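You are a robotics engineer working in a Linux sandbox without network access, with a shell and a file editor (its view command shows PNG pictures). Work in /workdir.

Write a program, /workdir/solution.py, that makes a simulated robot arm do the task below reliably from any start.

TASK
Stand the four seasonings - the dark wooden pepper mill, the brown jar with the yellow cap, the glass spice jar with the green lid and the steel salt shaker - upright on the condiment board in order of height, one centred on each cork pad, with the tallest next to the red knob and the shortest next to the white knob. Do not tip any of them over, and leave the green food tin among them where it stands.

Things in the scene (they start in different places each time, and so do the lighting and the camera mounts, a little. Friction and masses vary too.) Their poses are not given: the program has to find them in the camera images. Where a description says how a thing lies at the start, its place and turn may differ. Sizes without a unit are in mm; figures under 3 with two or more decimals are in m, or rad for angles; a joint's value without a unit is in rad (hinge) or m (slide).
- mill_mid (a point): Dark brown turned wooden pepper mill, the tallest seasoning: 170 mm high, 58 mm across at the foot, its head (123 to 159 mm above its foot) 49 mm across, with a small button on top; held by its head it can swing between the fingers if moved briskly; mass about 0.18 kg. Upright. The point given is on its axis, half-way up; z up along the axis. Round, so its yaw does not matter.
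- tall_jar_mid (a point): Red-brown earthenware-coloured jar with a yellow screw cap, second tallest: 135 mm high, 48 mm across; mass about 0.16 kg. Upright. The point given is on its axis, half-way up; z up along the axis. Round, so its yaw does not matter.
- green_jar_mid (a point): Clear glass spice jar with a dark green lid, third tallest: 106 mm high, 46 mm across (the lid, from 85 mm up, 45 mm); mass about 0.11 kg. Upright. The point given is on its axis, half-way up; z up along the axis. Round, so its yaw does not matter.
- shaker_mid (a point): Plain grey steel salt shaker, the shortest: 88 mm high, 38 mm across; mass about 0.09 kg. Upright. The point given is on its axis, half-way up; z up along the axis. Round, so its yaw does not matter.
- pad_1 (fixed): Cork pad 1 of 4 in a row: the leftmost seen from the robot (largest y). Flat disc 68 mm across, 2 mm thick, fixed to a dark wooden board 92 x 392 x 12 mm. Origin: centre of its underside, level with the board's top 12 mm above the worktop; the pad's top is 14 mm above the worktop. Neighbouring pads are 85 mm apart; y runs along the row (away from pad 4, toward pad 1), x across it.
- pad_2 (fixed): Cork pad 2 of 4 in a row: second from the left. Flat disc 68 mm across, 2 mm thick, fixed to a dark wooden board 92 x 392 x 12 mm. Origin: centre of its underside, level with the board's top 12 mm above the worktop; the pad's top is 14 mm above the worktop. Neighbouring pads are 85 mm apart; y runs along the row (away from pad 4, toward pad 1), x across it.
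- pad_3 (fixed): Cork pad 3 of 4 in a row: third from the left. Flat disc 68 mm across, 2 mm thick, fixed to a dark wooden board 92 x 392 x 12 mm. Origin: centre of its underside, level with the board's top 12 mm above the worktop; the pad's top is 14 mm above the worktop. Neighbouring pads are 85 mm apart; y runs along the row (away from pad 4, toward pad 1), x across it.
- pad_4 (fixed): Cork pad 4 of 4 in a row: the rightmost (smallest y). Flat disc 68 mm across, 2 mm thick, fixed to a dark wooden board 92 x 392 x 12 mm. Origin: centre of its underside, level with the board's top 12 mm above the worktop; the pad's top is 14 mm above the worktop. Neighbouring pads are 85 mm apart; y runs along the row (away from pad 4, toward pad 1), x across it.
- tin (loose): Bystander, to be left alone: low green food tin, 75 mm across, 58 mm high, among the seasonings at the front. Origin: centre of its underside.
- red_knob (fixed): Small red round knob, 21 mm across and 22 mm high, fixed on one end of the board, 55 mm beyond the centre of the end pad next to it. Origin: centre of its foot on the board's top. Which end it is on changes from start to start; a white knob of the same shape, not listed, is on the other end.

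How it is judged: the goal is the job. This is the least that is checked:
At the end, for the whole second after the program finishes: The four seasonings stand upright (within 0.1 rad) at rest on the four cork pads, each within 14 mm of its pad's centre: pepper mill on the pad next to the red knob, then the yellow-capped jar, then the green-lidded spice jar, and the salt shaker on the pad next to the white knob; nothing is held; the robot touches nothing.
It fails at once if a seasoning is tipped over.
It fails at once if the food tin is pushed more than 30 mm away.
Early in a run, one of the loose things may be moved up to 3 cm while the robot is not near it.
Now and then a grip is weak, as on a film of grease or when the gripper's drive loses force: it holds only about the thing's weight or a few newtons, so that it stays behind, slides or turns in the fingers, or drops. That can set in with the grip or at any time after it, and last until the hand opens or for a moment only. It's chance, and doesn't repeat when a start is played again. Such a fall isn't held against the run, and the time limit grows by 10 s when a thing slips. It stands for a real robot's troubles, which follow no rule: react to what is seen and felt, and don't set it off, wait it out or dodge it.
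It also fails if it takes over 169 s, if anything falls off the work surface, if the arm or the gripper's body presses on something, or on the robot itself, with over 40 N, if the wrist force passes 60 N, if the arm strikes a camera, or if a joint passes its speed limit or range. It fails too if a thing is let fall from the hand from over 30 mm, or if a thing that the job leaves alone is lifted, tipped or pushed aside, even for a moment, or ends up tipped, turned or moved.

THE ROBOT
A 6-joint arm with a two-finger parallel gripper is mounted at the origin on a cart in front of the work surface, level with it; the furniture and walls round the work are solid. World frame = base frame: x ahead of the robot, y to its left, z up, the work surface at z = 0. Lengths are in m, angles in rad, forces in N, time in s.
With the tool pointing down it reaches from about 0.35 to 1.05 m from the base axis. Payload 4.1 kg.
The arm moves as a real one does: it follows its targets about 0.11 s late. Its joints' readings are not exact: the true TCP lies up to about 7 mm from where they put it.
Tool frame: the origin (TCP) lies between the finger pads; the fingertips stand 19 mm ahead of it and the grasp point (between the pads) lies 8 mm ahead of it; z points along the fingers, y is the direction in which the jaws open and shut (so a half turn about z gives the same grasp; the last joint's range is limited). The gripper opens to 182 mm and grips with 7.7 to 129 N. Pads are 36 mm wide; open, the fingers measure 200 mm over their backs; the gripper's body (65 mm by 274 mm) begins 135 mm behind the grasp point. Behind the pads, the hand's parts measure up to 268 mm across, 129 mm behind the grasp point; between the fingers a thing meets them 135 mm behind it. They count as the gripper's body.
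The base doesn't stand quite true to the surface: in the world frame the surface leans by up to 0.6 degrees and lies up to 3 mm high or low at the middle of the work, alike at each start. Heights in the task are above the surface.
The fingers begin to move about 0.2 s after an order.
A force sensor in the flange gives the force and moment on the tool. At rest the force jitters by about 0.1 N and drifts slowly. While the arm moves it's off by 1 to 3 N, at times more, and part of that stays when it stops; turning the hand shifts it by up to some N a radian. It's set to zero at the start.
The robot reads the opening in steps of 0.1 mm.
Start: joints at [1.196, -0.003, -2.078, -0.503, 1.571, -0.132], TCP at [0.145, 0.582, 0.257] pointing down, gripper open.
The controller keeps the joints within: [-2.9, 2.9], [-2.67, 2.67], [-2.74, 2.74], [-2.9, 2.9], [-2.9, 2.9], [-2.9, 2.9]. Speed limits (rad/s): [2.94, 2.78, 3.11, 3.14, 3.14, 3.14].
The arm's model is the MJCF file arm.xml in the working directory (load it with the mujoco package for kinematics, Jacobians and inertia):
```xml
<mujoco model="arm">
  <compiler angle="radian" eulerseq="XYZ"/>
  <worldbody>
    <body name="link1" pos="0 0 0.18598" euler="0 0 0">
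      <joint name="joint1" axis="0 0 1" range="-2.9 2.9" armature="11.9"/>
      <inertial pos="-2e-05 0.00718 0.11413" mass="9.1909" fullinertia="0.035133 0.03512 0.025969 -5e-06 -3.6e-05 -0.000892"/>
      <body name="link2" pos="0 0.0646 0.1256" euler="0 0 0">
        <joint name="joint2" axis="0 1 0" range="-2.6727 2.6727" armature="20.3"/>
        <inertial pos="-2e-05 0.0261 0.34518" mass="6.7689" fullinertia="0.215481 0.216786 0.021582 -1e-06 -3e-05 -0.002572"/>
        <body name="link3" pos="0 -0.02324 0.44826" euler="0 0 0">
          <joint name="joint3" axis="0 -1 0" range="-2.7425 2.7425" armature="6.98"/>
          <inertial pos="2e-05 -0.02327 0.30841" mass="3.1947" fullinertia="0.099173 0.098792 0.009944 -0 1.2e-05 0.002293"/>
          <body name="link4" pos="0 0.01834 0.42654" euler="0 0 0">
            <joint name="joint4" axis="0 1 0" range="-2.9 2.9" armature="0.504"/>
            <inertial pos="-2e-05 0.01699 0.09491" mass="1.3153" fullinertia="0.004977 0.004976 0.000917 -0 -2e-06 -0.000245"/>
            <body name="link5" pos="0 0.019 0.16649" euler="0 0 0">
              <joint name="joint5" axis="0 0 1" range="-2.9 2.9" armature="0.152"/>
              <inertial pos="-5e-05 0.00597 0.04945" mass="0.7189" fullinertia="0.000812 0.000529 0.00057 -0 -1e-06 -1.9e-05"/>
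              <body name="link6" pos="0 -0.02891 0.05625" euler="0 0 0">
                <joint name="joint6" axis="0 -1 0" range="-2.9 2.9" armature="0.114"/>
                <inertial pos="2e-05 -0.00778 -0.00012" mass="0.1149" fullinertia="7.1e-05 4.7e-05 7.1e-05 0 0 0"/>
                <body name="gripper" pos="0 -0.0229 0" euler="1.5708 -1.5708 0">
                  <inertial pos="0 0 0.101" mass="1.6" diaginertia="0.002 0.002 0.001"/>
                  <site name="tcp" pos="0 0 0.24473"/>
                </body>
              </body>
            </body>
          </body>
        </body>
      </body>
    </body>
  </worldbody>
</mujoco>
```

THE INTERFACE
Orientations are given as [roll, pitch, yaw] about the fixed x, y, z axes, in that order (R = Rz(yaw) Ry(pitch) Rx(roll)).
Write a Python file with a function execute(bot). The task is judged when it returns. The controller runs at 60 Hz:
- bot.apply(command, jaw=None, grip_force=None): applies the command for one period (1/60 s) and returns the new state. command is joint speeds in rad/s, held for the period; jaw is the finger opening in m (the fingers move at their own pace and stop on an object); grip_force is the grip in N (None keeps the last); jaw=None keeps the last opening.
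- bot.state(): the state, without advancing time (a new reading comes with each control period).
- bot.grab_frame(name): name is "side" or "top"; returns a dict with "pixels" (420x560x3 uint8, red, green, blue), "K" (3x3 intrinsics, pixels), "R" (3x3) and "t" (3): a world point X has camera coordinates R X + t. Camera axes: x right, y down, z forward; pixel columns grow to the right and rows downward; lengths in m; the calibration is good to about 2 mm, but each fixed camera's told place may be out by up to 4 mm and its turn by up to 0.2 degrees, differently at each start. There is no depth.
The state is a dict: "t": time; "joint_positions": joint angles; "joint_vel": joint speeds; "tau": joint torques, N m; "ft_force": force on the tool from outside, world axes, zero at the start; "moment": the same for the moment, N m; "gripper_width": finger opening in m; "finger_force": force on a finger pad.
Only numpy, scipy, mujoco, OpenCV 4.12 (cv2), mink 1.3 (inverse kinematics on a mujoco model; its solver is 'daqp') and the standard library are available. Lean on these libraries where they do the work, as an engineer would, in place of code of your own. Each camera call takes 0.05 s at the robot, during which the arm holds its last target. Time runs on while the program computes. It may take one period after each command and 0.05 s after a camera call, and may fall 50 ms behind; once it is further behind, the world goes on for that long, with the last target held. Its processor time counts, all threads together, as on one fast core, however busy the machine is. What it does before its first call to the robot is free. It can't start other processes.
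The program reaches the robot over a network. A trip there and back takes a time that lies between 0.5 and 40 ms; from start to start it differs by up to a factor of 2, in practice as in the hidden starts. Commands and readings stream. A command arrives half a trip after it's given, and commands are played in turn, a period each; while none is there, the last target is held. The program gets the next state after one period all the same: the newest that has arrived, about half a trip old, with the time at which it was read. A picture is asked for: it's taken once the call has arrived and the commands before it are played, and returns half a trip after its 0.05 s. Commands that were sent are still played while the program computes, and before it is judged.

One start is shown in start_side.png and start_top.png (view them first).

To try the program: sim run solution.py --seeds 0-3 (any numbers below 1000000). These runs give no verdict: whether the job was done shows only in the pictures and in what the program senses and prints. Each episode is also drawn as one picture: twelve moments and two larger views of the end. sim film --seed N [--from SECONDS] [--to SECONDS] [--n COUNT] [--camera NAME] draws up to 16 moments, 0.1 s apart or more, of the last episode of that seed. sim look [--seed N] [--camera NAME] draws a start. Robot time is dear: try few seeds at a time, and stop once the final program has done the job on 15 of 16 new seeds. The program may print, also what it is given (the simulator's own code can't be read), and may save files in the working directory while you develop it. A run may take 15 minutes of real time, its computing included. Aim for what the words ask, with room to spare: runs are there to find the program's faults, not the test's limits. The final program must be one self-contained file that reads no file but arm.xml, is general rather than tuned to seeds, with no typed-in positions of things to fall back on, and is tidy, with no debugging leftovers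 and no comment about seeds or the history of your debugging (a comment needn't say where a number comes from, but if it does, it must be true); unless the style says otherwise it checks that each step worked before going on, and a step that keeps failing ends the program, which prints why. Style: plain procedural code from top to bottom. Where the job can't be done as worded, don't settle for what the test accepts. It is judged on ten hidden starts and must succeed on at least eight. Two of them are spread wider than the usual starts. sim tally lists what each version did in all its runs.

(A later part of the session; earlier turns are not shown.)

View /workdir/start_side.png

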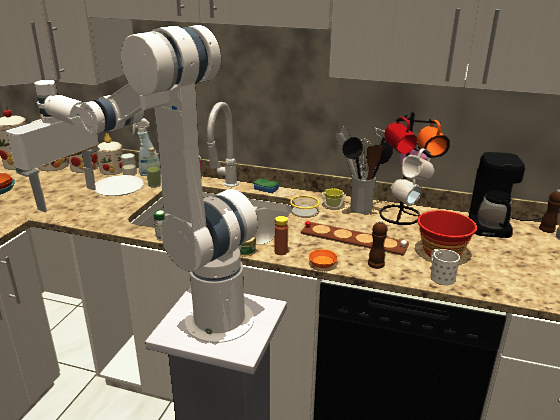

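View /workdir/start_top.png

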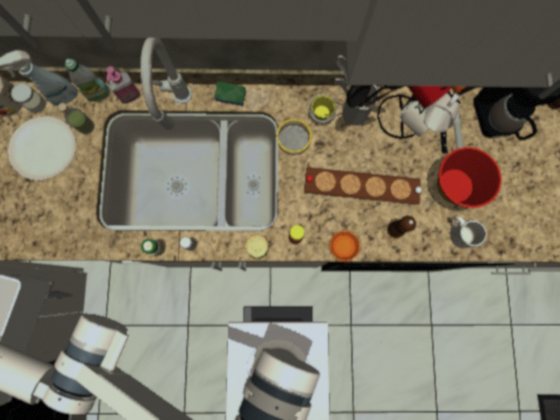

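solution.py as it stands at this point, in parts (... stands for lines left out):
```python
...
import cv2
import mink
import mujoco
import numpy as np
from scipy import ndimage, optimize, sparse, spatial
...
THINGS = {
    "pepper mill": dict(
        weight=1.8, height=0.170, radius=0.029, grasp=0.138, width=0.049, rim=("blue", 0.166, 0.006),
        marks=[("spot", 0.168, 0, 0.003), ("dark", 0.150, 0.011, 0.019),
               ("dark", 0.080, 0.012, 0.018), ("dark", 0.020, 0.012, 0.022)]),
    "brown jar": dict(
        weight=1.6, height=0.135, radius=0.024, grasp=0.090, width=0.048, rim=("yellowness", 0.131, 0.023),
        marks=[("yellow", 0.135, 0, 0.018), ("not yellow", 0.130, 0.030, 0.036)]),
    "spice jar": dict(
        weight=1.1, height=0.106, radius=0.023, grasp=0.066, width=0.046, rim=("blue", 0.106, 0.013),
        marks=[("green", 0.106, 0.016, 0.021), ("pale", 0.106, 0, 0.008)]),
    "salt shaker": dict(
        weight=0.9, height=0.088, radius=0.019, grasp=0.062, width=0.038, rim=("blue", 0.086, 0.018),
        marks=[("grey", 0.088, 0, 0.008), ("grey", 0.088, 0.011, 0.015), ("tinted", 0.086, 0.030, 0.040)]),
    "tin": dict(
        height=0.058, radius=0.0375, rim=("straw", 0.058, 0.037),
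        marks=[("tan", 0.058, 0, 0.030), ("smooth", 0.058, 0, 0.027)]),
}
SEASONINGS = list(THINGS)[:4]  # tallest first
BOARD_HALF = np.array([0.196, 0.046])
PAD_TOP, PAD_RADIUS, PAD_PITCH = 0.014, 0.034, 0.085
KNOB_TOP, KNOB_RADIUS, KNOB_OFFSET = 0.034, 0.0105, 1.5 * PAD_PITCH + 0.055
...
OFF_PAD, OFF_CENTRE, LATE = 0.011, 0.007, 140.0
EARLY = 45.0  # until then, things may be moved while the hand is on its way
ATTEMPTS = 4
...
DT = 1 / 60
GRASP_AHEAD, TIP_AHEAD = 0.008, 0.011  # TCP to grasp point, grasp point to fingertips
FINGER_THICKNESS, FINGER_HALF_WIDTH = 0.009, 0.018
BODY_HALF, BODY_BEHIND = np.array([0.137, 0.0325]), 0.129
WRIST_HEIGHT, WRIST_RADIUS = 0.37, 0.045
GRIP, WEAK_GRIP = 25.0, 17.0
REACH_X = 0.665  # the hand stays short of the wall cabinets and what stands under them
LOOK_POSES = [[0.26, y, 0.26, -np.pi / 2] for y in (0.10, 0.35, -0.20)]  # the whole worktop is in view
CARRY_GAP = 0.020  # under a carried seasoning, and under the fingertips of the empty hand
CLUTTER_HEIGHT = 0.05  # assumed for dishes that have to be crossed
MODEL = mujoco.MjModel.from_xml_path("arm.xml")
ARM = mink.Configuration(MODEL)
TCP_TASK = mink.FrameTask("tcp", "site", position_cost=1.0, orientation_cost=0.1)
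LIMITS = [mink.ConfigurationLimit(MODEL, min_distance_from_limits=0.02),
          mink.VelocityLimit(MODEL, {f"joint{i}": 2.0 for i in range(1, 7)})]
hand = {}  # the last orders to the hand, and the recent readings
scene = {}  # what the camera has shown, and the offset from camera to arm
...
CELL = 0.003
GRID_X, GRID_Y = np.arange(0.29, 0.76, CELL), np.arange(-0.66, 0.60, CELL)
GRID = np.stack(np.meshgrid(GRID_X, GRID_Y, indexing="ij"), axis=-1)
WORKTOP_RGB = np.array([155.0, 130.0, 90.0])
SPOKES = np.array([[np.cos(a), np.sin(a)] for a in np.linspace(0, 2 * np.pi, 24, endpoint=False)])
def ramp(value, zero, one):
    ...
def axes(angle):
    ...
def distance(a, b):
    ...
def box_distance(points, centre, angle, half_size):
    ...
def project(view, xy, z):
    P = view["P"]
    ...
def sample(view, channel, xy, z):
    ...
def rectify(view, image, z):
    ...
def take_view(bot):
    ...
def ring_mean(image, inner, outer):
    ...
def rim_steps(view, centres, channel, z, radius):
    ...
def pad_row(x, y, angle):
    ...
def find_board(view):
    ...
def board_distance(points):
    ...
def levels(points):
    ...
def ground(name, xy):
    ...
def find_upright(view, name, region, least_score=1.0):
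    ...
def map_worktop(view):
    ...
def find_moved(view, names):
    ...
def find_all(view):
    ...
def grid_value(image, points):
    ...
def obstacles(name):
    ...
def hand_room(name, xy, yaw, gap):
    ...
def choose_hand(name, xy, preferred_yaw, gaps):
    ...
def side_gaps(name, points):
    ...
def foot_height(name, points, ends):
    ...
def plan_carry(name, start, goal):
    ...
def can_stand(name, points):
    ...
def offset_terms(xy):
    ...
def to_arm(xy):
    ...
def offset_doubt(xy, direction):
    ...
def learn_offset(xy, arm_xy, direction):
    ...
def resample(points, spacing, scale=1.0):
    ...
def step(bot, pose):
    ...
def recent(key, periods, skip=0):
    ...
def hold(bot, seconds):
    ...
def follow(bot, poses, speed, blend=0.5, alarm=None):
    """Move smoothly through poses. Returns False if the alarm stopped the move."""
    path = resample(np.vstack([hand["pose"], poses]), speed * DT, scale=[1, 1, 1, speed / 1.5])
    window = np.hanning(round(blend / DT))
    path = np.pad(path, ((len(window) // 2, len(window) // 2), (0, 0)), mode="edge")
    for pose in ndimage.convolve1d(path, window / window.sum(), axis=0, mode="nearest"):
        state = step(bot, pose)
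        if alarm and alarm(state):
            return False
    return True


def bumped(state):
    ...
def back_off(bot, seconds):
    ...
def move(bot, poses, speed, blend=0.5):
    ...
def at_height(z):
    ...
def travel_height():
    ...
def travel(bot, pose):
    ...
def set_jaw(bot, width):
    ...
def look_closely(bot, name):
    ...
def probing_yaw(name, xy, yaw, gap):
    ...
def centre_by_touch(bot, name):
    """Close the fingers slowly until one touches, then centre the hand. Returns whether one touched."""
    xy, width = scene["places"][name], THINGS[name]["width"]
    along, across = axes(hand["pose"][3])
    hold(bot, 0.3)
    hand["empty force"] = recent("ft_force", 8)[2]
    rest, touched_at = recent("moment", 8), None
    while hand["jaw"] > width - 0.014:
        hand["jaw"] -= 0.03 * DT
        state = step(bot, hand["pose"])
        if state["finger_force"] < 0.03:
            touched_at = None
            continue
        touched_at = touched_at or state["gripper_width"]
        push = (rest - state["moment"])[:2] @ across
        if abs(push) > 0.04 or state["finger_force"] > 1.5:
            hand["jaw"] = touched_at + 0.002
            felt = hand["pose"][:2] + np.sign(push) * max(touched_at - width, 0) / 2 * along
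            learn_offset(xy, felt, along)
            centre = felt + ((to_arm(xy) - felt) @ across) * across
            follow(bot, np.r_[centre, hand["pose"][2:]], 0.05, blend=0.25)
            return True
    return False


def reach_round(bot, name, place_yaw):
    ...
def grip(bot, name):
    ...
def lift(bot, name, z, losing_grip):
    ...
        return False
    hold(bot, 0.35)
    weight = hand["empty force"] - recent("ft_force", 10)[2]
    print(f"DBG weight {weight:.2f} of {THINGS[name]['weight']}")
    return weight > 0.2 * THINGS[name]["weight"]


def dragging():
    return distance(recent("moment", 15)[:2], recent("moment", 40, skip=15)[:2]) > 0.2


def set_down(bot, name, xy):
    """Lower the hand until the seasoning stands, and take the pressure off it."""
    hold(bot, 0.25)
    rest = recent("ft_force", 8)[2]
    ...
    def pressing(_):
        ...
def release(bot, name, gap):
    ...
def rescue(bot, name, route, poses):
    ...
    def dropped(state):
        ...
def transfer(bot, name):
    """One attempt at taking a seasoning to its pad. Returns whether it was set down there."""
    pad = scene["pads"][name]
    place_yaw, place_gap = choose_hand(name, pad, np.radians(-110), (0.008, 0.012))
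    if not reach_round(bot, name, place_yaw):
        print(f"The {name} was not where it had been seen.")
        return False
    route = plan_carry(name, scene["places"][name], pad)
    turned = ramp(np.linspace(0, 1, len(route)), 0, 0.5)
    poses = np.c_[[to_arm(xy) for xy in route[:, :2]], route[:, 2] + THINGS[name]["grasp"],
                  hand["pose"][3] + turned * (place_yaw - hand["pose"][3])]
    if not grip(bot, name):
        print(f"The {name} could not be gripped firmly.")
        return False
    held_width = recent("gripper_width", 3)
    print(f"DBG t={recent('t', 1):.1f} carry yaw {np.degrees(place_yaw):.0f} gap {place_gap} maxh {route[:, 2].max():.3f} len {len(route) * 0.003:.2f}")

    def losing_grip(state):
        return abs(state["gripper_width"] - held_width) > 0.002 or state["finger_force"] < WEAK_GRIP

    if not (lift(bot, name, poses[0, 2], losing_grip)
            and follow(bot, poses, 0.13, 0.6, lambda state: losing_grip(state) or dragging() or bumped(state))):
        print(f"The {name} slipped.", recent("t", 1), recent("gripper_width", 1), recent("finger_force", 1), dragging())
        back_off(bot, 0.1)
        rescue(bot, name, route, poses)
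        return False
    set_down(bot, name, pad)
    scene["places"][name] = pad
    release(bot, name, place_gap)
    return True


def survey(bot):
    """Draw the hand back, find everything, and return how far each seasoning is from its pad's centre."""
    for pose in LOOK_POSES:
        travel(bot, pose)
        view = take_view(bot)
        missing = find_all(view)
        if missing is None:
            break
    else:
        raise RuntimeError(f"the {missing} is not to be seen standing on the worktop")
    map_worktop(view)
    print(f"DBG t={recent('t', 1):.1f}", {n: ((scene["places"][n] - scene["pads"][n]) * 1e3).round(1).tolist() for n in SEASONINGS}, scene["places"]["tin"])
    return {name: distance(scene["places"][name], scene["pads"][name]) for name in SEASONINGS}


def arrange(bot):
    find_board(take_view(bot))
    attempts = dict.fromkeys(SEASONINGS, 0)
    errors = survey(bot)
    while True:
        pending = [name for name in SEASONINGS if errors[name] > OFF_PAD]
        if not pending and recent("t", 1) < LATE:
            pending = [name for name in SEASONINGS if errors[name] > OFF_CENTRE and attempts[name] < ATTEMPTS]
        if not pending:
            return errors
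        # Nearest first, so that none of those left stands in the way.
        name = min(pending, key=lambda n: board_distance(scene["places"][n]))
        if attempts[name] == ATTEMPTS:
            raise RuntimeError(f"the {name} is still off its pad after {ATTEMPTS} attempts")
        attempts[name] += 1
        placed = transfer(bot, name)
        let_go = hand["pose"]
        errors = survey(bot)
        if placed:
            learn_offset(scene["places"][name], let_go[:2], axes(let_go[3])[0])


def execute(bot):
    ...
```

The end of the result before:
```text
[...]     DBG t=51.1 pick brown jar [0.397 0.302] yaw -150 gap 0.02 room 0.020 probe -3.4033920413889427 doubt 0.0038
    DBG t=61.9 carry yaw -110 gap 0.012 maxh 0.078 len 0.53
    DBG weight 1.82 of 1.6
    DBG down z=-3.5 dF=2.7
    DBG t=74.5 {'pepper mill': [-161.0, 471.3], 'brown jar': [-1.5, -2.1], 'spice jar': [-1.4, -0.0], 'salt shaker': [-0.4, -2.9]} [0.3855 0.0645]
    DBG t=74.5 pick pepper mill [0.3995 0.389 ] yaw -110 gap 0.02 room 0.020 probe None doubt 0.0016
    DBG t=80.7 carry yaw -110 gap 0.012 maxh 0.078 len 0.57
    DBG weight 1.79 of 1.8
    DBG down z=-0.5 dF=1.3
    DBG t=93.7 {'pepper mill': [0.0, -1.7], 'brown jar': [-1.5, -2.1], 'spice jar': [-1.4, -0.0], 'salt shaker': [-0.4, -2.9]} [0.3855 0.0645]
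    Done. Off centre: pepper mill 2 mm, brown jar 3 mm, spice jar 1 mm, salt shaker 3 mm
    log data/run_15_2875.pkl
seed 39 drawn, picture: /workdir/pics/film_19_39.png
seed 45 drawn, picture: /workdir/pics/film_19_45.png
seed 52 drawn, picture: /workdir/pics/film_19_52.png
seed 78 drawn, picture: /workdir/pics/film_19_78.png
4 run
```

```bash
cd /workdir; cp solution.py solution_dbg.py; sed -i '/print(f\?"DBG/d' solution.py; python - <<'E'
s=open('solution.py').read()
def rep(a,b):
    global s
    assert a in s, a
    s=s.replace(a,b)
rep('''print(f"The {name} slipped.", recent("t", 1), recent("gripper_width", 1), recent("finger_force", 1), dragging())''','''print(f"The {name} seems to be slipping at {recent('t', 1):.0f} s; setting it down.")''')
rep('''            return True
        set_jaw(bot, width + 0.014)''','''            return True
        print(f"The grip on the {name} is not firm; opening.")
        set_jaw(bot, width + 0.014)''')
rep('''        print(f"The {name} could not be gripped firmly.")
''','')
rep('''def dragging():
''','''def dragging():
    """Whether the held seasoning rubs on something: a lasting change of moment, unlike the arm's own jolts."""
''')
rep('''def arrange(bot):
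''','''def arrange(bot):
    """Take the seasonings to their pads until the camera shows all four in place."""
''')
rep('''def survey(bot):''','''# ---------------------------------------------------------------- the job

def survey(bot):''')
open('solution.py','w').write(s)
E
cat solution.py; awk 'length>120' solution.py
```

```text
"""Stand four seasonings on the condiment board, the tallest next to the red knob.

The top camera finds everything. Each seasoning is centred between the fingers by touch,
which also measures the offset between camera and arm, is carried low over the worktop,
set down by feel, and checked with the camera.

A hand pose is [x, y, z, yaw]: the grasp point, and the direction in which the jaws open.
Lengths are in m, angles in rad, forces in N, times in s.
"""
import cv2
import mink
import mujoco
import numpy as np
from scipy import ndimage, optimize, sparse, spatial

cv2.setNumThreads(1)

# ---------------------------------------------------------------- things

# grasp, width: the height at which it is held, and how wide it is there.
# marks: rings that are seen from above, as (colour, height, inner radius, outer radius).
# rim: the bright disc whose edge gives the exact centre, as (channel, height, radius).
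THINGS = {
    "pepper mill": dict(
        weight=1.8, height=0.170, radius=0.029, grasp=0.138, width=0.049, rim=("blue", 0.166, 0.006),
        marks=[("spot", 0.168, 0, 0.003), ("dark", 0.150, 0.011, 0.019),
               ("dark", 0.080, 0.012, 0.018), ("dark", 0.020, 0.012, 0.022)]),
    "brown jar": dict(
        weight=1.6, height=0.135, radius=0.024, grasp=0.090, width=0.048, rim=("yellowness", 0.131, 0.023),
        marks=[("yellow", 0.135, 0, 0.018), ("not yellow", 0.130, 0.030, 0.036)]),
    "spice jar": dict(
        weight=1.1, height=0.106, radius=0.023, grasp=0.066, width=0.046, rim=("blue", 0.106, 0.013),
        marks=[("green", 0.106, 0.016, 0.021), ("pale", 0.106, 0, 0.008)]),
    "salt shaker": dict(
        weight=0.9, height=0.088, radius=0.019, grasp=0.062, width=0.038, rim=("blue", 0.086, 0.018),
        marks=[("grey", 0.088, 0, 0.008), ("grey", 0.088, 0.011, 0.015), ("tinted", 0.086, 0.030, 0.040)]),
    "tin": dict(
        height=0.058, radius=0.0375, rim=("straw", 0.058, 0.037),
        marks=[("tan", 0.058, 0, 0.030), ("smooth", 0.058, 0, 0.027)]),
}
SEASONINGS = list(THINGS)[:4]  # tallest first

BOARD_HALF = np.array([0.196, 0.046])
PAD_TOP, PAD_RADIUS, PAD_PITCH = 0.014, 0.034, 0.085
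KNOB_TOP, KNOB_RADIUS, KNOB_OFFSET = 0.034, 0.0105, 1.5 * PAD_PITCH + 0.055

# A seasoning is set down again if it is more than OFF_PAD from its pad's centre,
# or more than OFF_CENTRE while there is time, which is until LATE.
OFF_PAD, OFF_CENTRE, LATE = 0.011, 0.007, 140.0
EARLY = 45.0  # until then, things may be moved while the hand is on its way
ATTEMPTS = 4

# ---------------------------------------------------------------- robot

DT = 1 / 60
GRASP_AHEAD, TIP_AHEAD = 0.008, 0.011  # TCP to grasp point, grasp point to fingertips
FINGER_THICKNESS, FINGER_HALF_WIDTH = 0.009, 0.018
BODY_HALF, BODY_BEHIND = np.array([0.137, 0.0325]), 0.129
WRIST_HEIGHT, WRIST_RADIUS = 0.37, 0.045
GRIP, WEAK_GRIP = 25.0, 17.0

REACH_X = 0.665  # the hand stays short of the wall cabinets and what stands under them
LOOK_POSES = [[0.26, y, 0.26, -np.pi / 2] for y in (0.10, 0.35, -0.20)]  # the whole worktop is in view
CARRY_GAP = 0.020  # under a carried seasoning, and under the fingertips of the empty hand
CLUTTER_HEIGHT = 0.05  # assumed for dishes that have to be crossed

MODEL = mujoco.MjModel.from_xml_path("arm.xml")
ARM = mink.Configuration(MODEL)
TCP_TASK = mink.FrameTask("tcp", "site", position_cost=1.0, orientation_cost=0.1)
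LIMITS = [mink.ConfigurationLimit(MODEL, min_distance_from_limits=0.02),
          mink.VelocityLimit(MODEL, {f"joint{i}": 2.0 for i in range(1, 7)})]

hand = {}  # the last orders to the hand, and the recent readings
scene = {}  # what the camera has shown, and the offset from camera to arm

# ---------------------------------------------------------------- seeing

CELL = 0.003
GRID_X, GRID_Y = np.arange(0.29, 0.76, CELL), np.arange(-0.66, 0.60, CELL)
GRID = np.stack(np.meshgrid(GRID_X, GRID_Y, indexing="ij"), axis=-1)
WORKTOP_RGB = np.array([155.0, 130.0, 90.0])
SPOKES = np.array([[np.cos(a), np.sin(a)] for a in np.linspace(0, 2 * np.pi, 24, endpoint=False)])


def ramp(value, zero, one):
    return np.clip((value - zero) / (one - zero), 0, 1)


def axes(angle):
    """Unit vectors along and across a direction, as rows."""
    return np.array([[np.cos(angle), np.sin(angle)], [-np.sin(angle), np.cos(angle)]])


def distance(a, b):
    return np.linalg.norm(np.subtract(a, b), axis=-1)


def box_distance(points, centre, angle, half_size):
    local = np.abs((points - centre) @ axes(angle).T)
    return np.linalg.norm(np.maximum(local - half_size, 0), axis=-1)


def project(view, xy, z):
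    P = view["P"]
    p = xy @ P[:, :2].T + P[:, 2] * z + P[:, 3]
    return p[..., :2] / p[..., 2:]


def sample(view, channel, xy, z):
    uv = project(view, xy, z)
    return ndimage.map_coordinates(view[channel], [uv[..., 1], uv[..., 0]], order=1, mode="nearest")


def rectify(view, image, z):
    """The image on GRID, for things at height z."""
    plane = np.array([[0, CELL, GRID_X[0]], [CELL, 0, GRID_Y[0]], [0, 0, z], [0, 0, 1]])
    return cv2.warpPerspective(np.float32(image), view["P"] @ plane, GRID.shape[1::-1],
                               flags=cv2.INTER_LINEAR | cv2.WARP_INVERSE_MAP)


def take_view(bot):
    """A top picture as colour maps, with the lighting evened out by the worktop's colour."""
    frame = bot.grab_frame("top")
    view = {"P": frame["K"] @ np.c_[frame["R"], frame["t"]]}
    if "gain" not in scene:
        beside_sink = (np.abs(GRID - [0.54, -0.26]) < [0.18, 0.24]).all(axis=-1)
        scene["gain"] = WORKTOP_RGB / np.median(rectify(view, frame["pixels"], 0)[beside_sink], axis=0)
    r, g, b = cv2.split(np.float32(frame["pixels"] * scene["gain"]))
    total = r + g + b + 20
    warmth, blueness, yellowness = (r - g) / total, b / total, g - b - 0.5 * (r - g)
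    soft = cv2.GaussianBlur(g, (0, 0), 0.8)
    view.update({
        "red": r, "brightness": g, "straw": 1.5 * g - b, "blue": b, "warmth": warmth, "yellowness": yellowness,
        "saturation": (r - b) / total,
        "yellow": ramp(yellowness / total, 0.14, 0.20),
        "not yellow": ramp(yellowness / total, 0.20, 0.14),
        "green": ramp(warmth, 0.01, -0.04) * ramp(r, 170, 130),
        "grey": ramp(blueness, 0.255, 0.285) * ramp(b, 80, 115),
        "pale": ramp(b, 80, 115),
        "tinted": ramp(blueness, 0.275, 0.255),
        "dark": ramp(g, 100, 75) * ramp(warmth, 0.0, 0.04),
        "spot": ramp(b - cv2.medianBlur(np.uint8(np.minimum(b, 255)), 9), 10, 45),
        "tan": ramp(blueness, 0.30, 0.28) * ramp(warmth, 0.14, 0.10) * ramp(yellowness / total, 0.20, 0.16),
        "smooth": ramp(np.hypot(*np.gradient(soft)) / (soft + 20), 0.025, 0.010),
    })
    return view


def ring_mean(image, inner, outer):
    n = int(outer / CELL) + 1
    radius = CELL * np.hypot(*np.mgrid[-n:n + 1, -n:n + 1])
    kernel = ramp(radius, outer + CELL / 2, outer - CELL / 2) * (radius >= inner - CELL / 4)
    return cv2.filter2D(image, -1, np.float32(kernel / kernel.sum()))


def rim_steps(view, centres, channel, z, radius):
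    """How much brighter it is just inside a circle than just outside, along each spoke."""
    inside = sample(view, channel, centres[:, None] + (radius - 0.003) * SPOKES, z)
    outside = sample(view, channel, centres[:, None] + (radius + 0.003) * SPOKES, z)
    return (inside - outside) / np.sqrt(np.abs(inside - outside) + 10)


def pad_row(x, y, angle):
    return [x, y] + np.outer(np.arange(-1.5, 2) * PAD_PITCH, axes(angle)[0])


def find_board(view):
    """Note the board's pose, and its knobs and pads from the red end on."""
    along, across = np.meshgrid(np.arange(-68, 69) * CELL, np.arange(-18, 19) * CELL)
    pattern = np.float32((np.abs(along) > BOARD_HALF[0]) | (np.abs(across) > BOARD_HALF[1]))
    for x, _ in pad_row(0, 0, 0):
        pattern[np.hypot(along - x, across) < PAD_RADIUS] = 1
    pattern = cv2.GaussianBlur(pattern, (0, 0), 1)
    image = np.log(rectify(view, view["brightness"], PAD_TOP) + 10)
    rows, columns = image.shape
    best, pose = 0.55, None
    for turn in range(-60, 61, 3):
        warp = cv2.getRotationMatrix2D((columns / 2, rows / 2), turn, 1) + [[0, 0, 0], [0, 0, rows / 2]]
        turned = cv2.warpAffine(image, warp, (columns, 2 * rows), borderValue=float(image.mean()))
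        _, match, _, corner = cv2.minMaxLoc(cv2.matchTemplate(turned, pattern, cv2.TM_CCOEFF_NORMED))
        if match > best:
            column, row = cv2.invertAffineTransform(warp) @ np.r_[corner + np.array(pattern.shape[::-1]) // 2, 1]
            best, pose = match, np.array([GRID_X[0] + row * CELL, GRID_Y[0] + column * CELL, np.radians(90 - turn)])
    if pose is None:
        raise RuntimeError("the condiment board is not to be seen")
    simplex = pose + np.vstack([np.zeros(3), np.diag([0.002, 0.002, 0.02])])
    x, y, angle = optimize.minimize(
        lambda p: -rim_steps(view, pad_row(*p), "red", PAD_TOP, PAD_RADIUS).mean(), pose,
        method="Nelder-Mead", options=dict(initial_simplex=simplex, xatol=1e-4, fatol=1e-2)).x
    knobs = [x, y] + np.outer([-KNOB_OFFSET, KNOB_OFFSET], axes(angle)[0])
    redness = sample(view, "warmth", knobs[:, None] + 0.004 * SPOKES, KNOB_TOP - 0.006).mean(axis=1)
    if abs(redness[0] - redness[1]) < 0.1:
        raise RuntimeError("the red knob cannot be told from the white one")
    order = 1 if redness[0] > redness[1] else -1
    scene.update(board=(np.array([x, y]), angle), knobs=knobs[::order],
                 pads=dict(zip(SEASONINGS, pad_row(x, y, angle)[::order])))


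def board_distance(points):
    return box_distance(points, *scene["board"], BOARD_HALF)


def levels(points):
    """What a seasoning may stand on, as (height, whether it is under each of the points)."""
    on_board = board_distance(points) == 0
    on_tin = distance(points, scene["places"]["tin"]) < THINGS["tin"]["radius"]
    return [(0.0, ~on_board & ~on_tin), (PAD_TOP, on_board), (THINGS["tin"]["height"], on_tin)]


def ground(name, xy):
    return 0.0 if name == "tin" else max(z for z, under in levels(xy) if under)


def find_upright(view, name, region, least_score=1.0):
    """Where the thing stands upright within a region of GRID, or None."""
    channel, rim_z, rim_radius = THINGS[name]["rim"]
    white_knob = project(view, scene["knobs"][1], KNOB_TOP - 0.006)
    best, found = least_score, None
    for base, cells in [(0.0, board_distance(GRID) > 0)] if name == "tin" else levels(GRID):
        cells = cells & region
        if not cells.any():
            continue
        fit = np.prod([ring_mean(rectify(view, view[colour], base + z), inner, outer)
                       for colour, z, inner, outer in THINGS[name]["marks"]], axis=0)
        cells &= fit > 0.15
        steps = rim_steps(view, GRID[cells], channel, base + rim_z, rim_radius)
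        score = fit[cells] * np.sort(steps, axis=1)[:, :2 * len(SPOKES) // 3].mean(axis=1)
        # The white knob looks much like the shaker or the mill's button.
        score[distance(project(view, GRID[cells], base + rim_z), white_knob) < 3] *= 0.25
        if score.size and score.max() > best:
            best = score.max()
            fine = GRID[cells][score.argmax()] + np.mgrid[-8:9, -8:9].reshape(2, -1).T * 0.0005
            found = fine[rim_steps(view, fine, channel, base + rim_z, rim_radius).mean(axis=1).argmax()]
    return found


def map_worktop(view):
    """Note where there is no worktop (sink, floor), and where unlisted dishes stand."""
    known = np.zeros(view["red"].shape, np.uint8)
    outlines = [[project(view, xy + (THINGS[name]["radius"] + 0.008) * SPOKES, ground(name, xy) + z)
                 for z in (0, THINGS[name]["height"])] for name, xy in scene["places"].items()]
    centre, angle = scene["board"]
    corners = centre + np.array([[1, 1], [1, -1], [-1, -1], [-1, 1]]) * (BOARD_HALF + 0.008) @ axes(angle)
    outlines.append([project(view, corners, z) for z in (0, PAD_TOP)])
    for outline in outlines:
        cv2.fillConvexPoly(known, cv2.convexHull(np.int32(np.vstack(outline).round())), 1)
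    grey = cv2.GaussianBlur(view["saturation"], (0, 0), 1) < 0.095
    coloured = cv2.GaussianBlur(view["warmth"], (0, 0), 1) > 0.13
    labels, _ = ndimage.label(ndimage.binary_opening(grey & (known == 0), iterations=2))
    void = (labels > 0) & (np.bincount(labels.ravel())[labels] > 2500)
    clutter = ndimage.binary_opening((grey | coloured) & ~void & (known == 0), iterations=3)
    # The heights of the dishes are not known, so they are entered at several.
    clutter = np.max([rectify(view, clutter, z) for z in (0, 0.06, 0.12)], axis=0) > 0.5
    scene["void"] = ndimage.distance_transform_edt(rectify(view, void, 0) < 0.5) * CELL
    scene["clutter"] = ndimage.distance_transform_edt(~clutter) * CELL


def find_moved(view, names):
    """Update the places of things that have clearly moved. The arm may hide some of them."""
    places = scene["places"]
    for name in names:
        if name == "tin" and any(ground(other, places[other]) > PAD_TOP for other in SEASONINGS):
            continue
        xy = find_upright(view, name, distance(GRID, places[name]) < 0.045, least_score=1.8)
        if xy is not None and distance(xy, places[name]) > 0.004:
            places[name] = xy


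def find_all(view):
    """Note the places of the tin and the seasonings. Returns the name of one that is missing, or None."""
    places = scene["places"]
    names = ["tin"] + SEASONINGS
    if len(places) == len(THINGS):
        find_moved(view, ["tin"])
        names = SEASONINGS
    region = (np.abs(GRID - [0.52, 0]) < [0.20, 0.55]).all(axis=-1)
    for name in names:
        xy = find_upright(view, name, region)
        if xy is None:
            return name
        places[name] = xy
        if name != "tin":
            region &= distance(GRID, xy) > 0.035
    return None


# ---------------------------------------------------------------- planning

def grid_value(image, points):
    cells = (np.reshape(points, (-1, 2)) - GRID[0, 0]) / CELL
    return ndimage.map_coordinates(image, cells.T, order=1, mode="nearest").reshape(np.shape(points)[:-1])


def obstacles(name):
    """(centre, radius, top) of each listed thing other than the named one."""
    others = [(xy, THINGS[n]["radius"], ground(n, xy) + THINGS[n]["height"])
              for n, xy in scene["places"].items() if n != name]
    return others + [(xy, KNOB_RADIUS, KNOB_TOP) for xy in scene["knobs"]]


def hand_room(name, xy, yaw, gap):
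    """The least room round a hand open by gap on each side of a seasoning at xy, less for passing REACH_X."""
    z = ground(name, xy) + THINGS[name]["grasp"]
    half = np.array([THINGS[name]["width"] / 2 + gap + FINGER_THICKNESS, FINGER_HALF_WIDTH])
    backs = xy + np.array([[side, across] for side in (-1, 1) for across in (-1, 0, 1)]) * half @ axes(yaw)
    room = [gap, grid_value(scene["clutter"], backs).min() + 0.005]
    for centre, radius, top in obstacles(name):
        room.append(max(box_distance(centre, xy, yaw, half) - radius, z - TIP_AHEAD - top))
< truncated lines 309-355 >
... route.append(nodes[node])
    route = resample(np.array([start] + route[::-1]), CELL)
    run = np.arange(len(route)) * CELL
    sloped = foot_height(name, route, ends) - np.maximum(np.abs(run[:, None] - run) - 0.01, 0)
    return np.c_[route, sloped.max(axis=1)]


def can_stand(name, points):
    """Whether a seasoning that is let go at each of these points has firm, free ground under it."""
    free = np.min([gap for gap, _ in side_gaps(name, points)], axis=0) > 0.002
    on_worktop = (board_distance(points) > THINGS[name]["radius"] + 0.005) & (grid_value(scene["void"], points) > 0.025)
    on_board = box_distance(points, *scene["board"], BOARD_HALF - 0.02) == 0
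    return free & (on_worktop | on_board)


# ---------------------------------------------------------------- camera-to-arm offset
# The arm's position of a point differs from the camera's by an affine field, estimated by a Kalman filter.

def offset_terms(xy):
    return np.kron(np.eye(2), np.r_[1, xy - scene["board"][0]])


def to_arm(xy):
    return xy + offset_terms(xy) @ scene["offset"]


def offset_doubt(xy, direction):
    terms = direction @ offset_terms(xy)
    return np.sqrt(terms @ scene["offset covariance"] @ terms)


def learn_offset(xy, arm_xy, direction):
    """Use the finding that, along this direction, what the camera sees at xy is at arm_xy for the arm."""
    terms, covariance = direction @ offset_terms(xy), scene["offset covariance"]
    variance = offset_doubt(xy, direction) ** 2 + 0.0015 ** 2
    surprise = direction @ (arm_xy - to_arm(xy))
    if surprise ** 2 < 16 * variance:
        gain = covariance @ terms / variance
        scene["offset"] = scene["offset"] + gain * surprise
        scene["offset covariance"] = covariance - np.outer(gain, terms @ covariance)


# ---------------------------------------------------------------- moving

def resample(points, spacing, scale=1.0):
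    run = np.r_[0, np.cumsum(np.linalg.norm(np.diff(points, axis=0) * scale, axis=1) + 1e-9)]
    at = np.linspace(0, run[-1], int(run[-1] / spacing) + 2)
    return np.column_stack([np.interp(at, run, column) for column in points.T])


def step(bot, pose):
    """Send one period's command towards a pose. Far out and high up, the wrist leans back from the cabinets."""
    x, y, z, yaw = pose
    lean = max(x + WRIST_RADIUS - REACH_X, 0) / WRIST_HEIGHT * ramp(z, 0.175, 0.195)
    turn = mink.SO3.from_y_radians(-lean) @ mink.SO3.from_rpy_radians(np.pi, 0, yaw + np.pi / 2)
    tcp = np.array([x, y, z]) - turn.apply(np.array([0, 0, GRASP_AHEAD]))
    TCP_TASK.set_target(mink.SE3.from_rotation_and_translation(turn, tcp))
    speeds = mink.solve_ik(ARM, [TCP_TASK], DT, "daqp", damping=1e-6, limits=LIMITS)
    ARM.integrate_inplace(speeds, DT)
    hand["pose"] = np.array(pose, float)
    state = bot.apply(speeds, jaw=hand["jaw"], grip_force=GRIP)
    hand["recent"].append(dict(state, pose=hand["pose"]))
    return state


def recent(key, periods, skip=0):
    """The median of the last readings."""
    return np.median([state[key] for state in hand["recent"][-periods - skip:][:periods]], axis=0)


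def hold(bot, seconds):
    for _ in range(round(seconds / DT)):
        step(bot, hand["pose"])


def follow(bot, poses, speed, blend=0.5, alarm=None):
    """Move smoothly through poses. Returns False if the alarm stopped the move."""
    path = resample(np.vstack([hand["pose"], poses]), speed * DT, scale=[1, 1, 1, speed / 1.5])
    window = np.hanning(round(blend / DT))
    path = np.pad(path, ((len(window) // 2, len(window) // 2), (0, 0)), mode="edge")
    for pose in ndimage.convolve1d(path, window / window.sum(), axis=0, mode="nearest"):
        state = step(bot, pose)
        if alarm and alarm(state):
            return False
    return True


def bumped(state):
    return distance(state["ft_force"], hand["recent"][-12:][0]["ft_force"]) > 12


def back_off(bot, seconds):
    """Quickly undo the last moments of a move, which the lagging arm has yet to finish."""
    for state in hand["recent"][:-round(seconds / DT):-2]:
        step(bot, state["pose"])
    hold(bot, 0.2)


def move(bot, poses, speed, blend=0.5):
    if not follow(bot, poses, speed, blend, bumped):
        back_off(bot, 0.4)
        raise RuntimeError("the hand ran into something")


def at_height(z):
    return np.r_[hand["pose"][:2], z, hand["pose"][3]]


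def travel_height():
    tops = [ground(name, xy) + THINGS[name]["height"] for name, xy in scene["places"].items()]
    return max(tops + [PAD_TOP + THINGS[SEASONINGS[0]]["height"]]) + CARRY_GAP + TIP_AHEAD


def travel(bot, pose):
    """Take the empty hand to a pose, above everything on the worktop."""
    if hand["pose"][2] < travel_height() - 0.001:
        move(bot, at_height(travel_height()), 0.15, blend=0.4)
    move(bot, pose, 0.4, blend=0.7)
    hold(bot, 0.15)


def set_jaw(bot, width):
    hand["jaw"] = width
    for _ in range(round(2.0 / DT)):
        if abs(step(bot, hand["pose"])["gripper_width"] - width) < 0.002:
            return
    raise RuntimeError("the fingers do not open")


# ---------------------------------------------------------------- handling

def look_closely(bot, name):
    """Look once more from just beside a seasoning, on the side where the hand does not hide it."""
    xy = scene["places"][name]
    beside = xy @ axes(np.copysign(0.14 / np.hypot(*xy), xy[1]))
    travel(bot, np.r_[beside, travel_height(), np.arctan2(beside[1], beside[0]) - np.pi])
    find_moved(take_view(bot), THINGS)


def probing_yaw(name, xy, yaw, gap):
    """A yaw well away from the gripping one, from which the open hand can turn to it, or None."""
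    azimuth = np.arctan2(xy[1], xy[0])
    for turn in np.radians([-80, 80, -60, 60, -45, 45]):
        wrist = azimuth - (yaw + turn) - np.pi / 2
        if abs(wrist) < 2.6 and min(hand_room(name, xy, a, gap) for a in np.linspace(yaw, yaw + turn, 9)) > 0.012:
            return yaw + turn
    return None


def centre_by_touch(bot, name):
    """Close the fingers slowly until one touches, then centre the hand. Returns whether one touched."""
    xy, width = scene["places"][name], THINGS[name]["width"]
    along, across = axes(hand["pose"][3])
    hold(bot, 0.3)
    hand["empty force"] = recent("ft_force", 8)[2]
    rest, touched_at = recent("moment", 8), None
    while hand["jaw"] > width - 0.014:
        hand["jaw"] -= 0.03 * DT
        state = step(bot, hand["pose"])
        if state["finger_force"] < 0.03:
            touched_at = None
            continue
        touched_at = touched_at or state["gripper_width"]
        push = (rest - state["moment"])[:2] @ across
        if abs(push) > 0.04 or state["finger_force"] > 1.5:
            hand["jaw"] = touched_at + 0.002
            felt = hand["pose"][:2] + np.sign(push) * max(touched_at - width, 0) / 2 * along
            learn_offset(xy, felt, along)
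            centre = felt + ((to_arm(xy) - felt) @ across) * across
            follow(bot, np.r_[centre, hand["pose"][2:]], 0.05, blend=0.25)
            return True
    return False


def reach_round(bot, name, place_yaw):
    """Bring the open fingers down round a seasoning and centre them on it. Returns whether it is there."""
    if recent("t", 1) < EARLY and board_distance(scene["places"][name]) > 0:
        look_closely(bot, name)
    xy = scene["places"][name]
    yaw, gap = choose_hand(name, xy, place_yaw, (0.008, 0.012, 0.016, 0.020))
    # While the offset across the jaws is in doubt, it is first felt with the hand turned.
    probe = probing_yaw(name, xy, yaw, gap) if offset_doubt(xy, axes(yaw)[1]) > 0.0035 else None
    hand["jaw"] = opening = THINGS[name]["width"] + 2 * gap
    travel(bot, np.r_[to_arm(xy), travel_height(), yaw if probe is None else probe])
    set_jaw(bot, opening)
    if not follow(bot, at_height(ground(name, xy) + THINGS[name]["grasp"]), 0.09, alarm=bumped):
        back_off(bot, 0.4)
        return False
    if probe is not None:
        centre_by_touch(bot, name)
        set_jaw(bot, opening)
        move(bot, np.r_[hand["pose"][:3], yaw], 0.1)
    find_moved(take_view(bot), [other for other in THINGS if other != name])
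    found = centre_by_touch(bot, name)
    if not found:
        set_jaw(bot, opening)
    return found


def grip(bot, name):
    """Close on the seasoning, afresh if the grip is weak. Returns whether it is firmly held."""
    width = THINGS[name]["width"]
    for _ in range(3):
        while hand["jaw"] > width - 0.012:
            hand["jaw"] -= 0.05 * DT
            step(bot, hand["pose"])
        hand["jaw"] = 0.0
        hold(bot, 0.35)
        if abs(recent("gripper_width", 3) - width) < 0.005 and recent("finger_force", 3) > WEAK_GRIP:
            return True
        print(f"The grip on the {name} is not firm; opening.")
        set_jaw(bot, width + 0.014)
    return False


def lift(bot, name, z, losing_grip):
    """Raise the seasoning and weigh it. Returns whether it came along.

    It is weighed after a short way back down, on which one that stayed behind pushes instead of pulling.
    """
    if not follow(bot, [at_height(z + 0.009), at_height(z)], 0.05, 0.25, losing_grip):
        return False
    hold(bot, 0.35)
    weight = hand["empty force"] - recent("ft_force", 10)[2]
    return weight > 0.2 * THINGS[name]["weight"]


def dragging():
    """Whether the held seasoning rubs on something: a lasting change of moment, unlike the arm's own jolts."""
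    return distance(recent("moment", 15)[:2], recent("moment", 40, skip=15)[:2]) > 0.2


def set_down(bot, name, xy):
    """Lower the hand until the seasoning stands, and take the pressure off it."""
    hold(bot, 0.25)
    rest = recent("ft_force", 8)[2]
    level = ground(name, xy) + THINGS[name]["grasp"]

    def pressing(_):
        return recent("ft_force", 2)[2] - rest > 3.5

    if not follow(bot, at_height(level - 0.013), 0.014, 0.25, pressing):
        for _ in range(3):
            step(bot, hand["pose"] + [0, 0, 0.0006, 0])
        for _ in range(40):
            if not pressing(step(bot, hand["pose"] + [0, 0, 0.0001, 0])):
                break
    hold(bot, 0.15)


def release(bot, name, gap):
    set_jaw(bot, THINGS[name]["width"] + 2 * gap)
    hold(bot, 0.2)


def rescue(bot, name, route, poses):
    """After a slip, stand the seasoning on the nearest safe spot of its route, if it is still held."""
    def dropped(state):
        return state["gripper_width"] < THINGS[name]["width"] / 2

    safe = can_stand(name, route[:, :2])
    safe[[0, -1]] = True
    forces = [state["finger_force"] for state in hand["recent"][-30:]]
    if min(forces) < WEAK_GRIP < forces[-1]:
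        # The grip is firm again, but the seasoning may hang lower than it did.
        poses = poses + [0, 0, CARRY_GAP / 2, 0]
    else:
        # It may have slid down on to the tin, and would topple if it were dragged off.
        safe |= distance(route[:, :2], scene["places"]["tin"]) < 0.02
    here = distance(poses[:, :2], hand["pose"][:2]).argmin()
    spot = min(np.flatnonzero(safe), key=lambda index: abs(index - here))
    if spot != here and not dropped(hand["recent"][-1]):
        follow(bot, poses[np.linspace(here, spot, abs(spot - here) + 1).round().astype(int)], 0.08, 0.3, dropped)
    scene["places"][name] = route[spot, :2]
    if not dropped(hand["recent"][-1]):
        set_down(bot, name, route[spot, :2])
    release(bot, name, 0.010)


def transfer(bot, name):
    """One attempt at taking a seasoning to its pad. Returns whether it was set down there."""
    pad = scene["pads"][name]
    place_yaw, place_gap = choose_hand(name, pad, np.radians(-110), (0.008, 0.012))
    if not reach_round(bot, name, place_yaw):
        print(f"The {name} was not where it had been seen.")
        return False
    route = plan_carry(name, scene["places"][name], pad)
    turned = ramp(np.linspace(0, 1, len(route)), 0, 0.5)
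    poses = np.c_[[to_arm(xy) for xy in route[:, :2]], route[:, 2] + THINGS[name]["grasp"],
                  hand["pose"][3] + turned * (place_yaw - hand["pose"][3])]
    if not grip(bot, name):
        return False
    held_width = recent("gripper_width", 3)

    def losing_grip(state):
        return abs(state["gripper_width"] - held_width) > 0.002 or state["finger_force"] < WEAK_GRIP

    if not (lift(bot, name, poses[0, 2], losing_grip)
            and follow(bot, poses, 0.13, 0.6, lambda state: losing_grip(state) or dragging() or bumped(state))):
        print(f"The {name} seems to be slipping at {recent('t', 1):.0f} s; setting it down.")
        back_off(bot, 0.1)
        rescue(bot, name, route, poses)
        return False
    set_down(bot, name, pad)
    scene["places"][name] = pad
    release(bot, name, place_gap)
    return True


# ---------------------------------------------------------------- the job

def survey(bot):
    """Draw the hand back, find everything, and return how far each seasoning is from its pad's centre."""
    for pose in LOOK_POSES:
        travel(bot, pose)
        view = take_view(bot)
        missing = find_all(view)
        if missing is None:
            break
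    else:
        raise RuntimeError(f"the {missing} is not to be seen standing on the worktop")
    map_worktop(view)
    return {name: distance(scene["places"][name], scene["pads"][name]) for name in SEASONINGS}


def arrange(bot):
    """Take the seasonings to their pads until the camera shows all four in place."""
    find_board(take_view(bot))
    attempts = dict.fromkeys(SEASONINGS, 0)
    errors = survey(bot)
    while True:
        pending = [name for name in SEASONINGS if errors[name] > OFF_PAD]
        if not pending and recent("t", 1) < LATE:
            pending = [name for name in SEASONINGS if errors[name] > OFF_CENTRE and attempts[name] < ATTEMPTS]
        if not pending:
            return errors
        # Nearest first, so that none of those left stands in the way.
        name = min(pending, key=lambda n: board_distance(scene["places"][n]))
        if attempts[name] == ATTEMPTS:
            raise RuntimeError(f"the {name} is still off its pad after {ATTEMPTS} attempts")
        attempts[name] += 1
        placed = transfer(bot, name)
        let_go = hand["pose"]
        errors = survey(bot)
        if placed:
            learn_offset(scene["places"][name], let_go[:2], axes(let_go[3])[0])


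def execute(bot):
    state = bot.state()
    ARM.update(state["joint_positions"])
    tool = ARM.get_transform_frame_to_world("tcp", "site").as_matrix()
    pose = np.r_[tool[:3, 3] + GRASP_AHEAD * tool[:3, 2], np.arctan2(tool[1, 1], tool[0, 1])]
    hand.update(pose=pose, jaw=0.09, recent=[dict(state, pose=pose)])
    scene.clear()
    scene.update({"places": {}, "offset": np.zeros(6), "offset covariance": np.diag([0.006, 0.012, 0.012] * 2) ** 2})
    try:
        errors = arrange(bot)
        print("Done. Off centre:", ", ".join(f"{name} {1000 * error:.0f} mm" for name, error in errors.items()))
    except RuntimeError as reason:
        print("Stopped:", reason)
```

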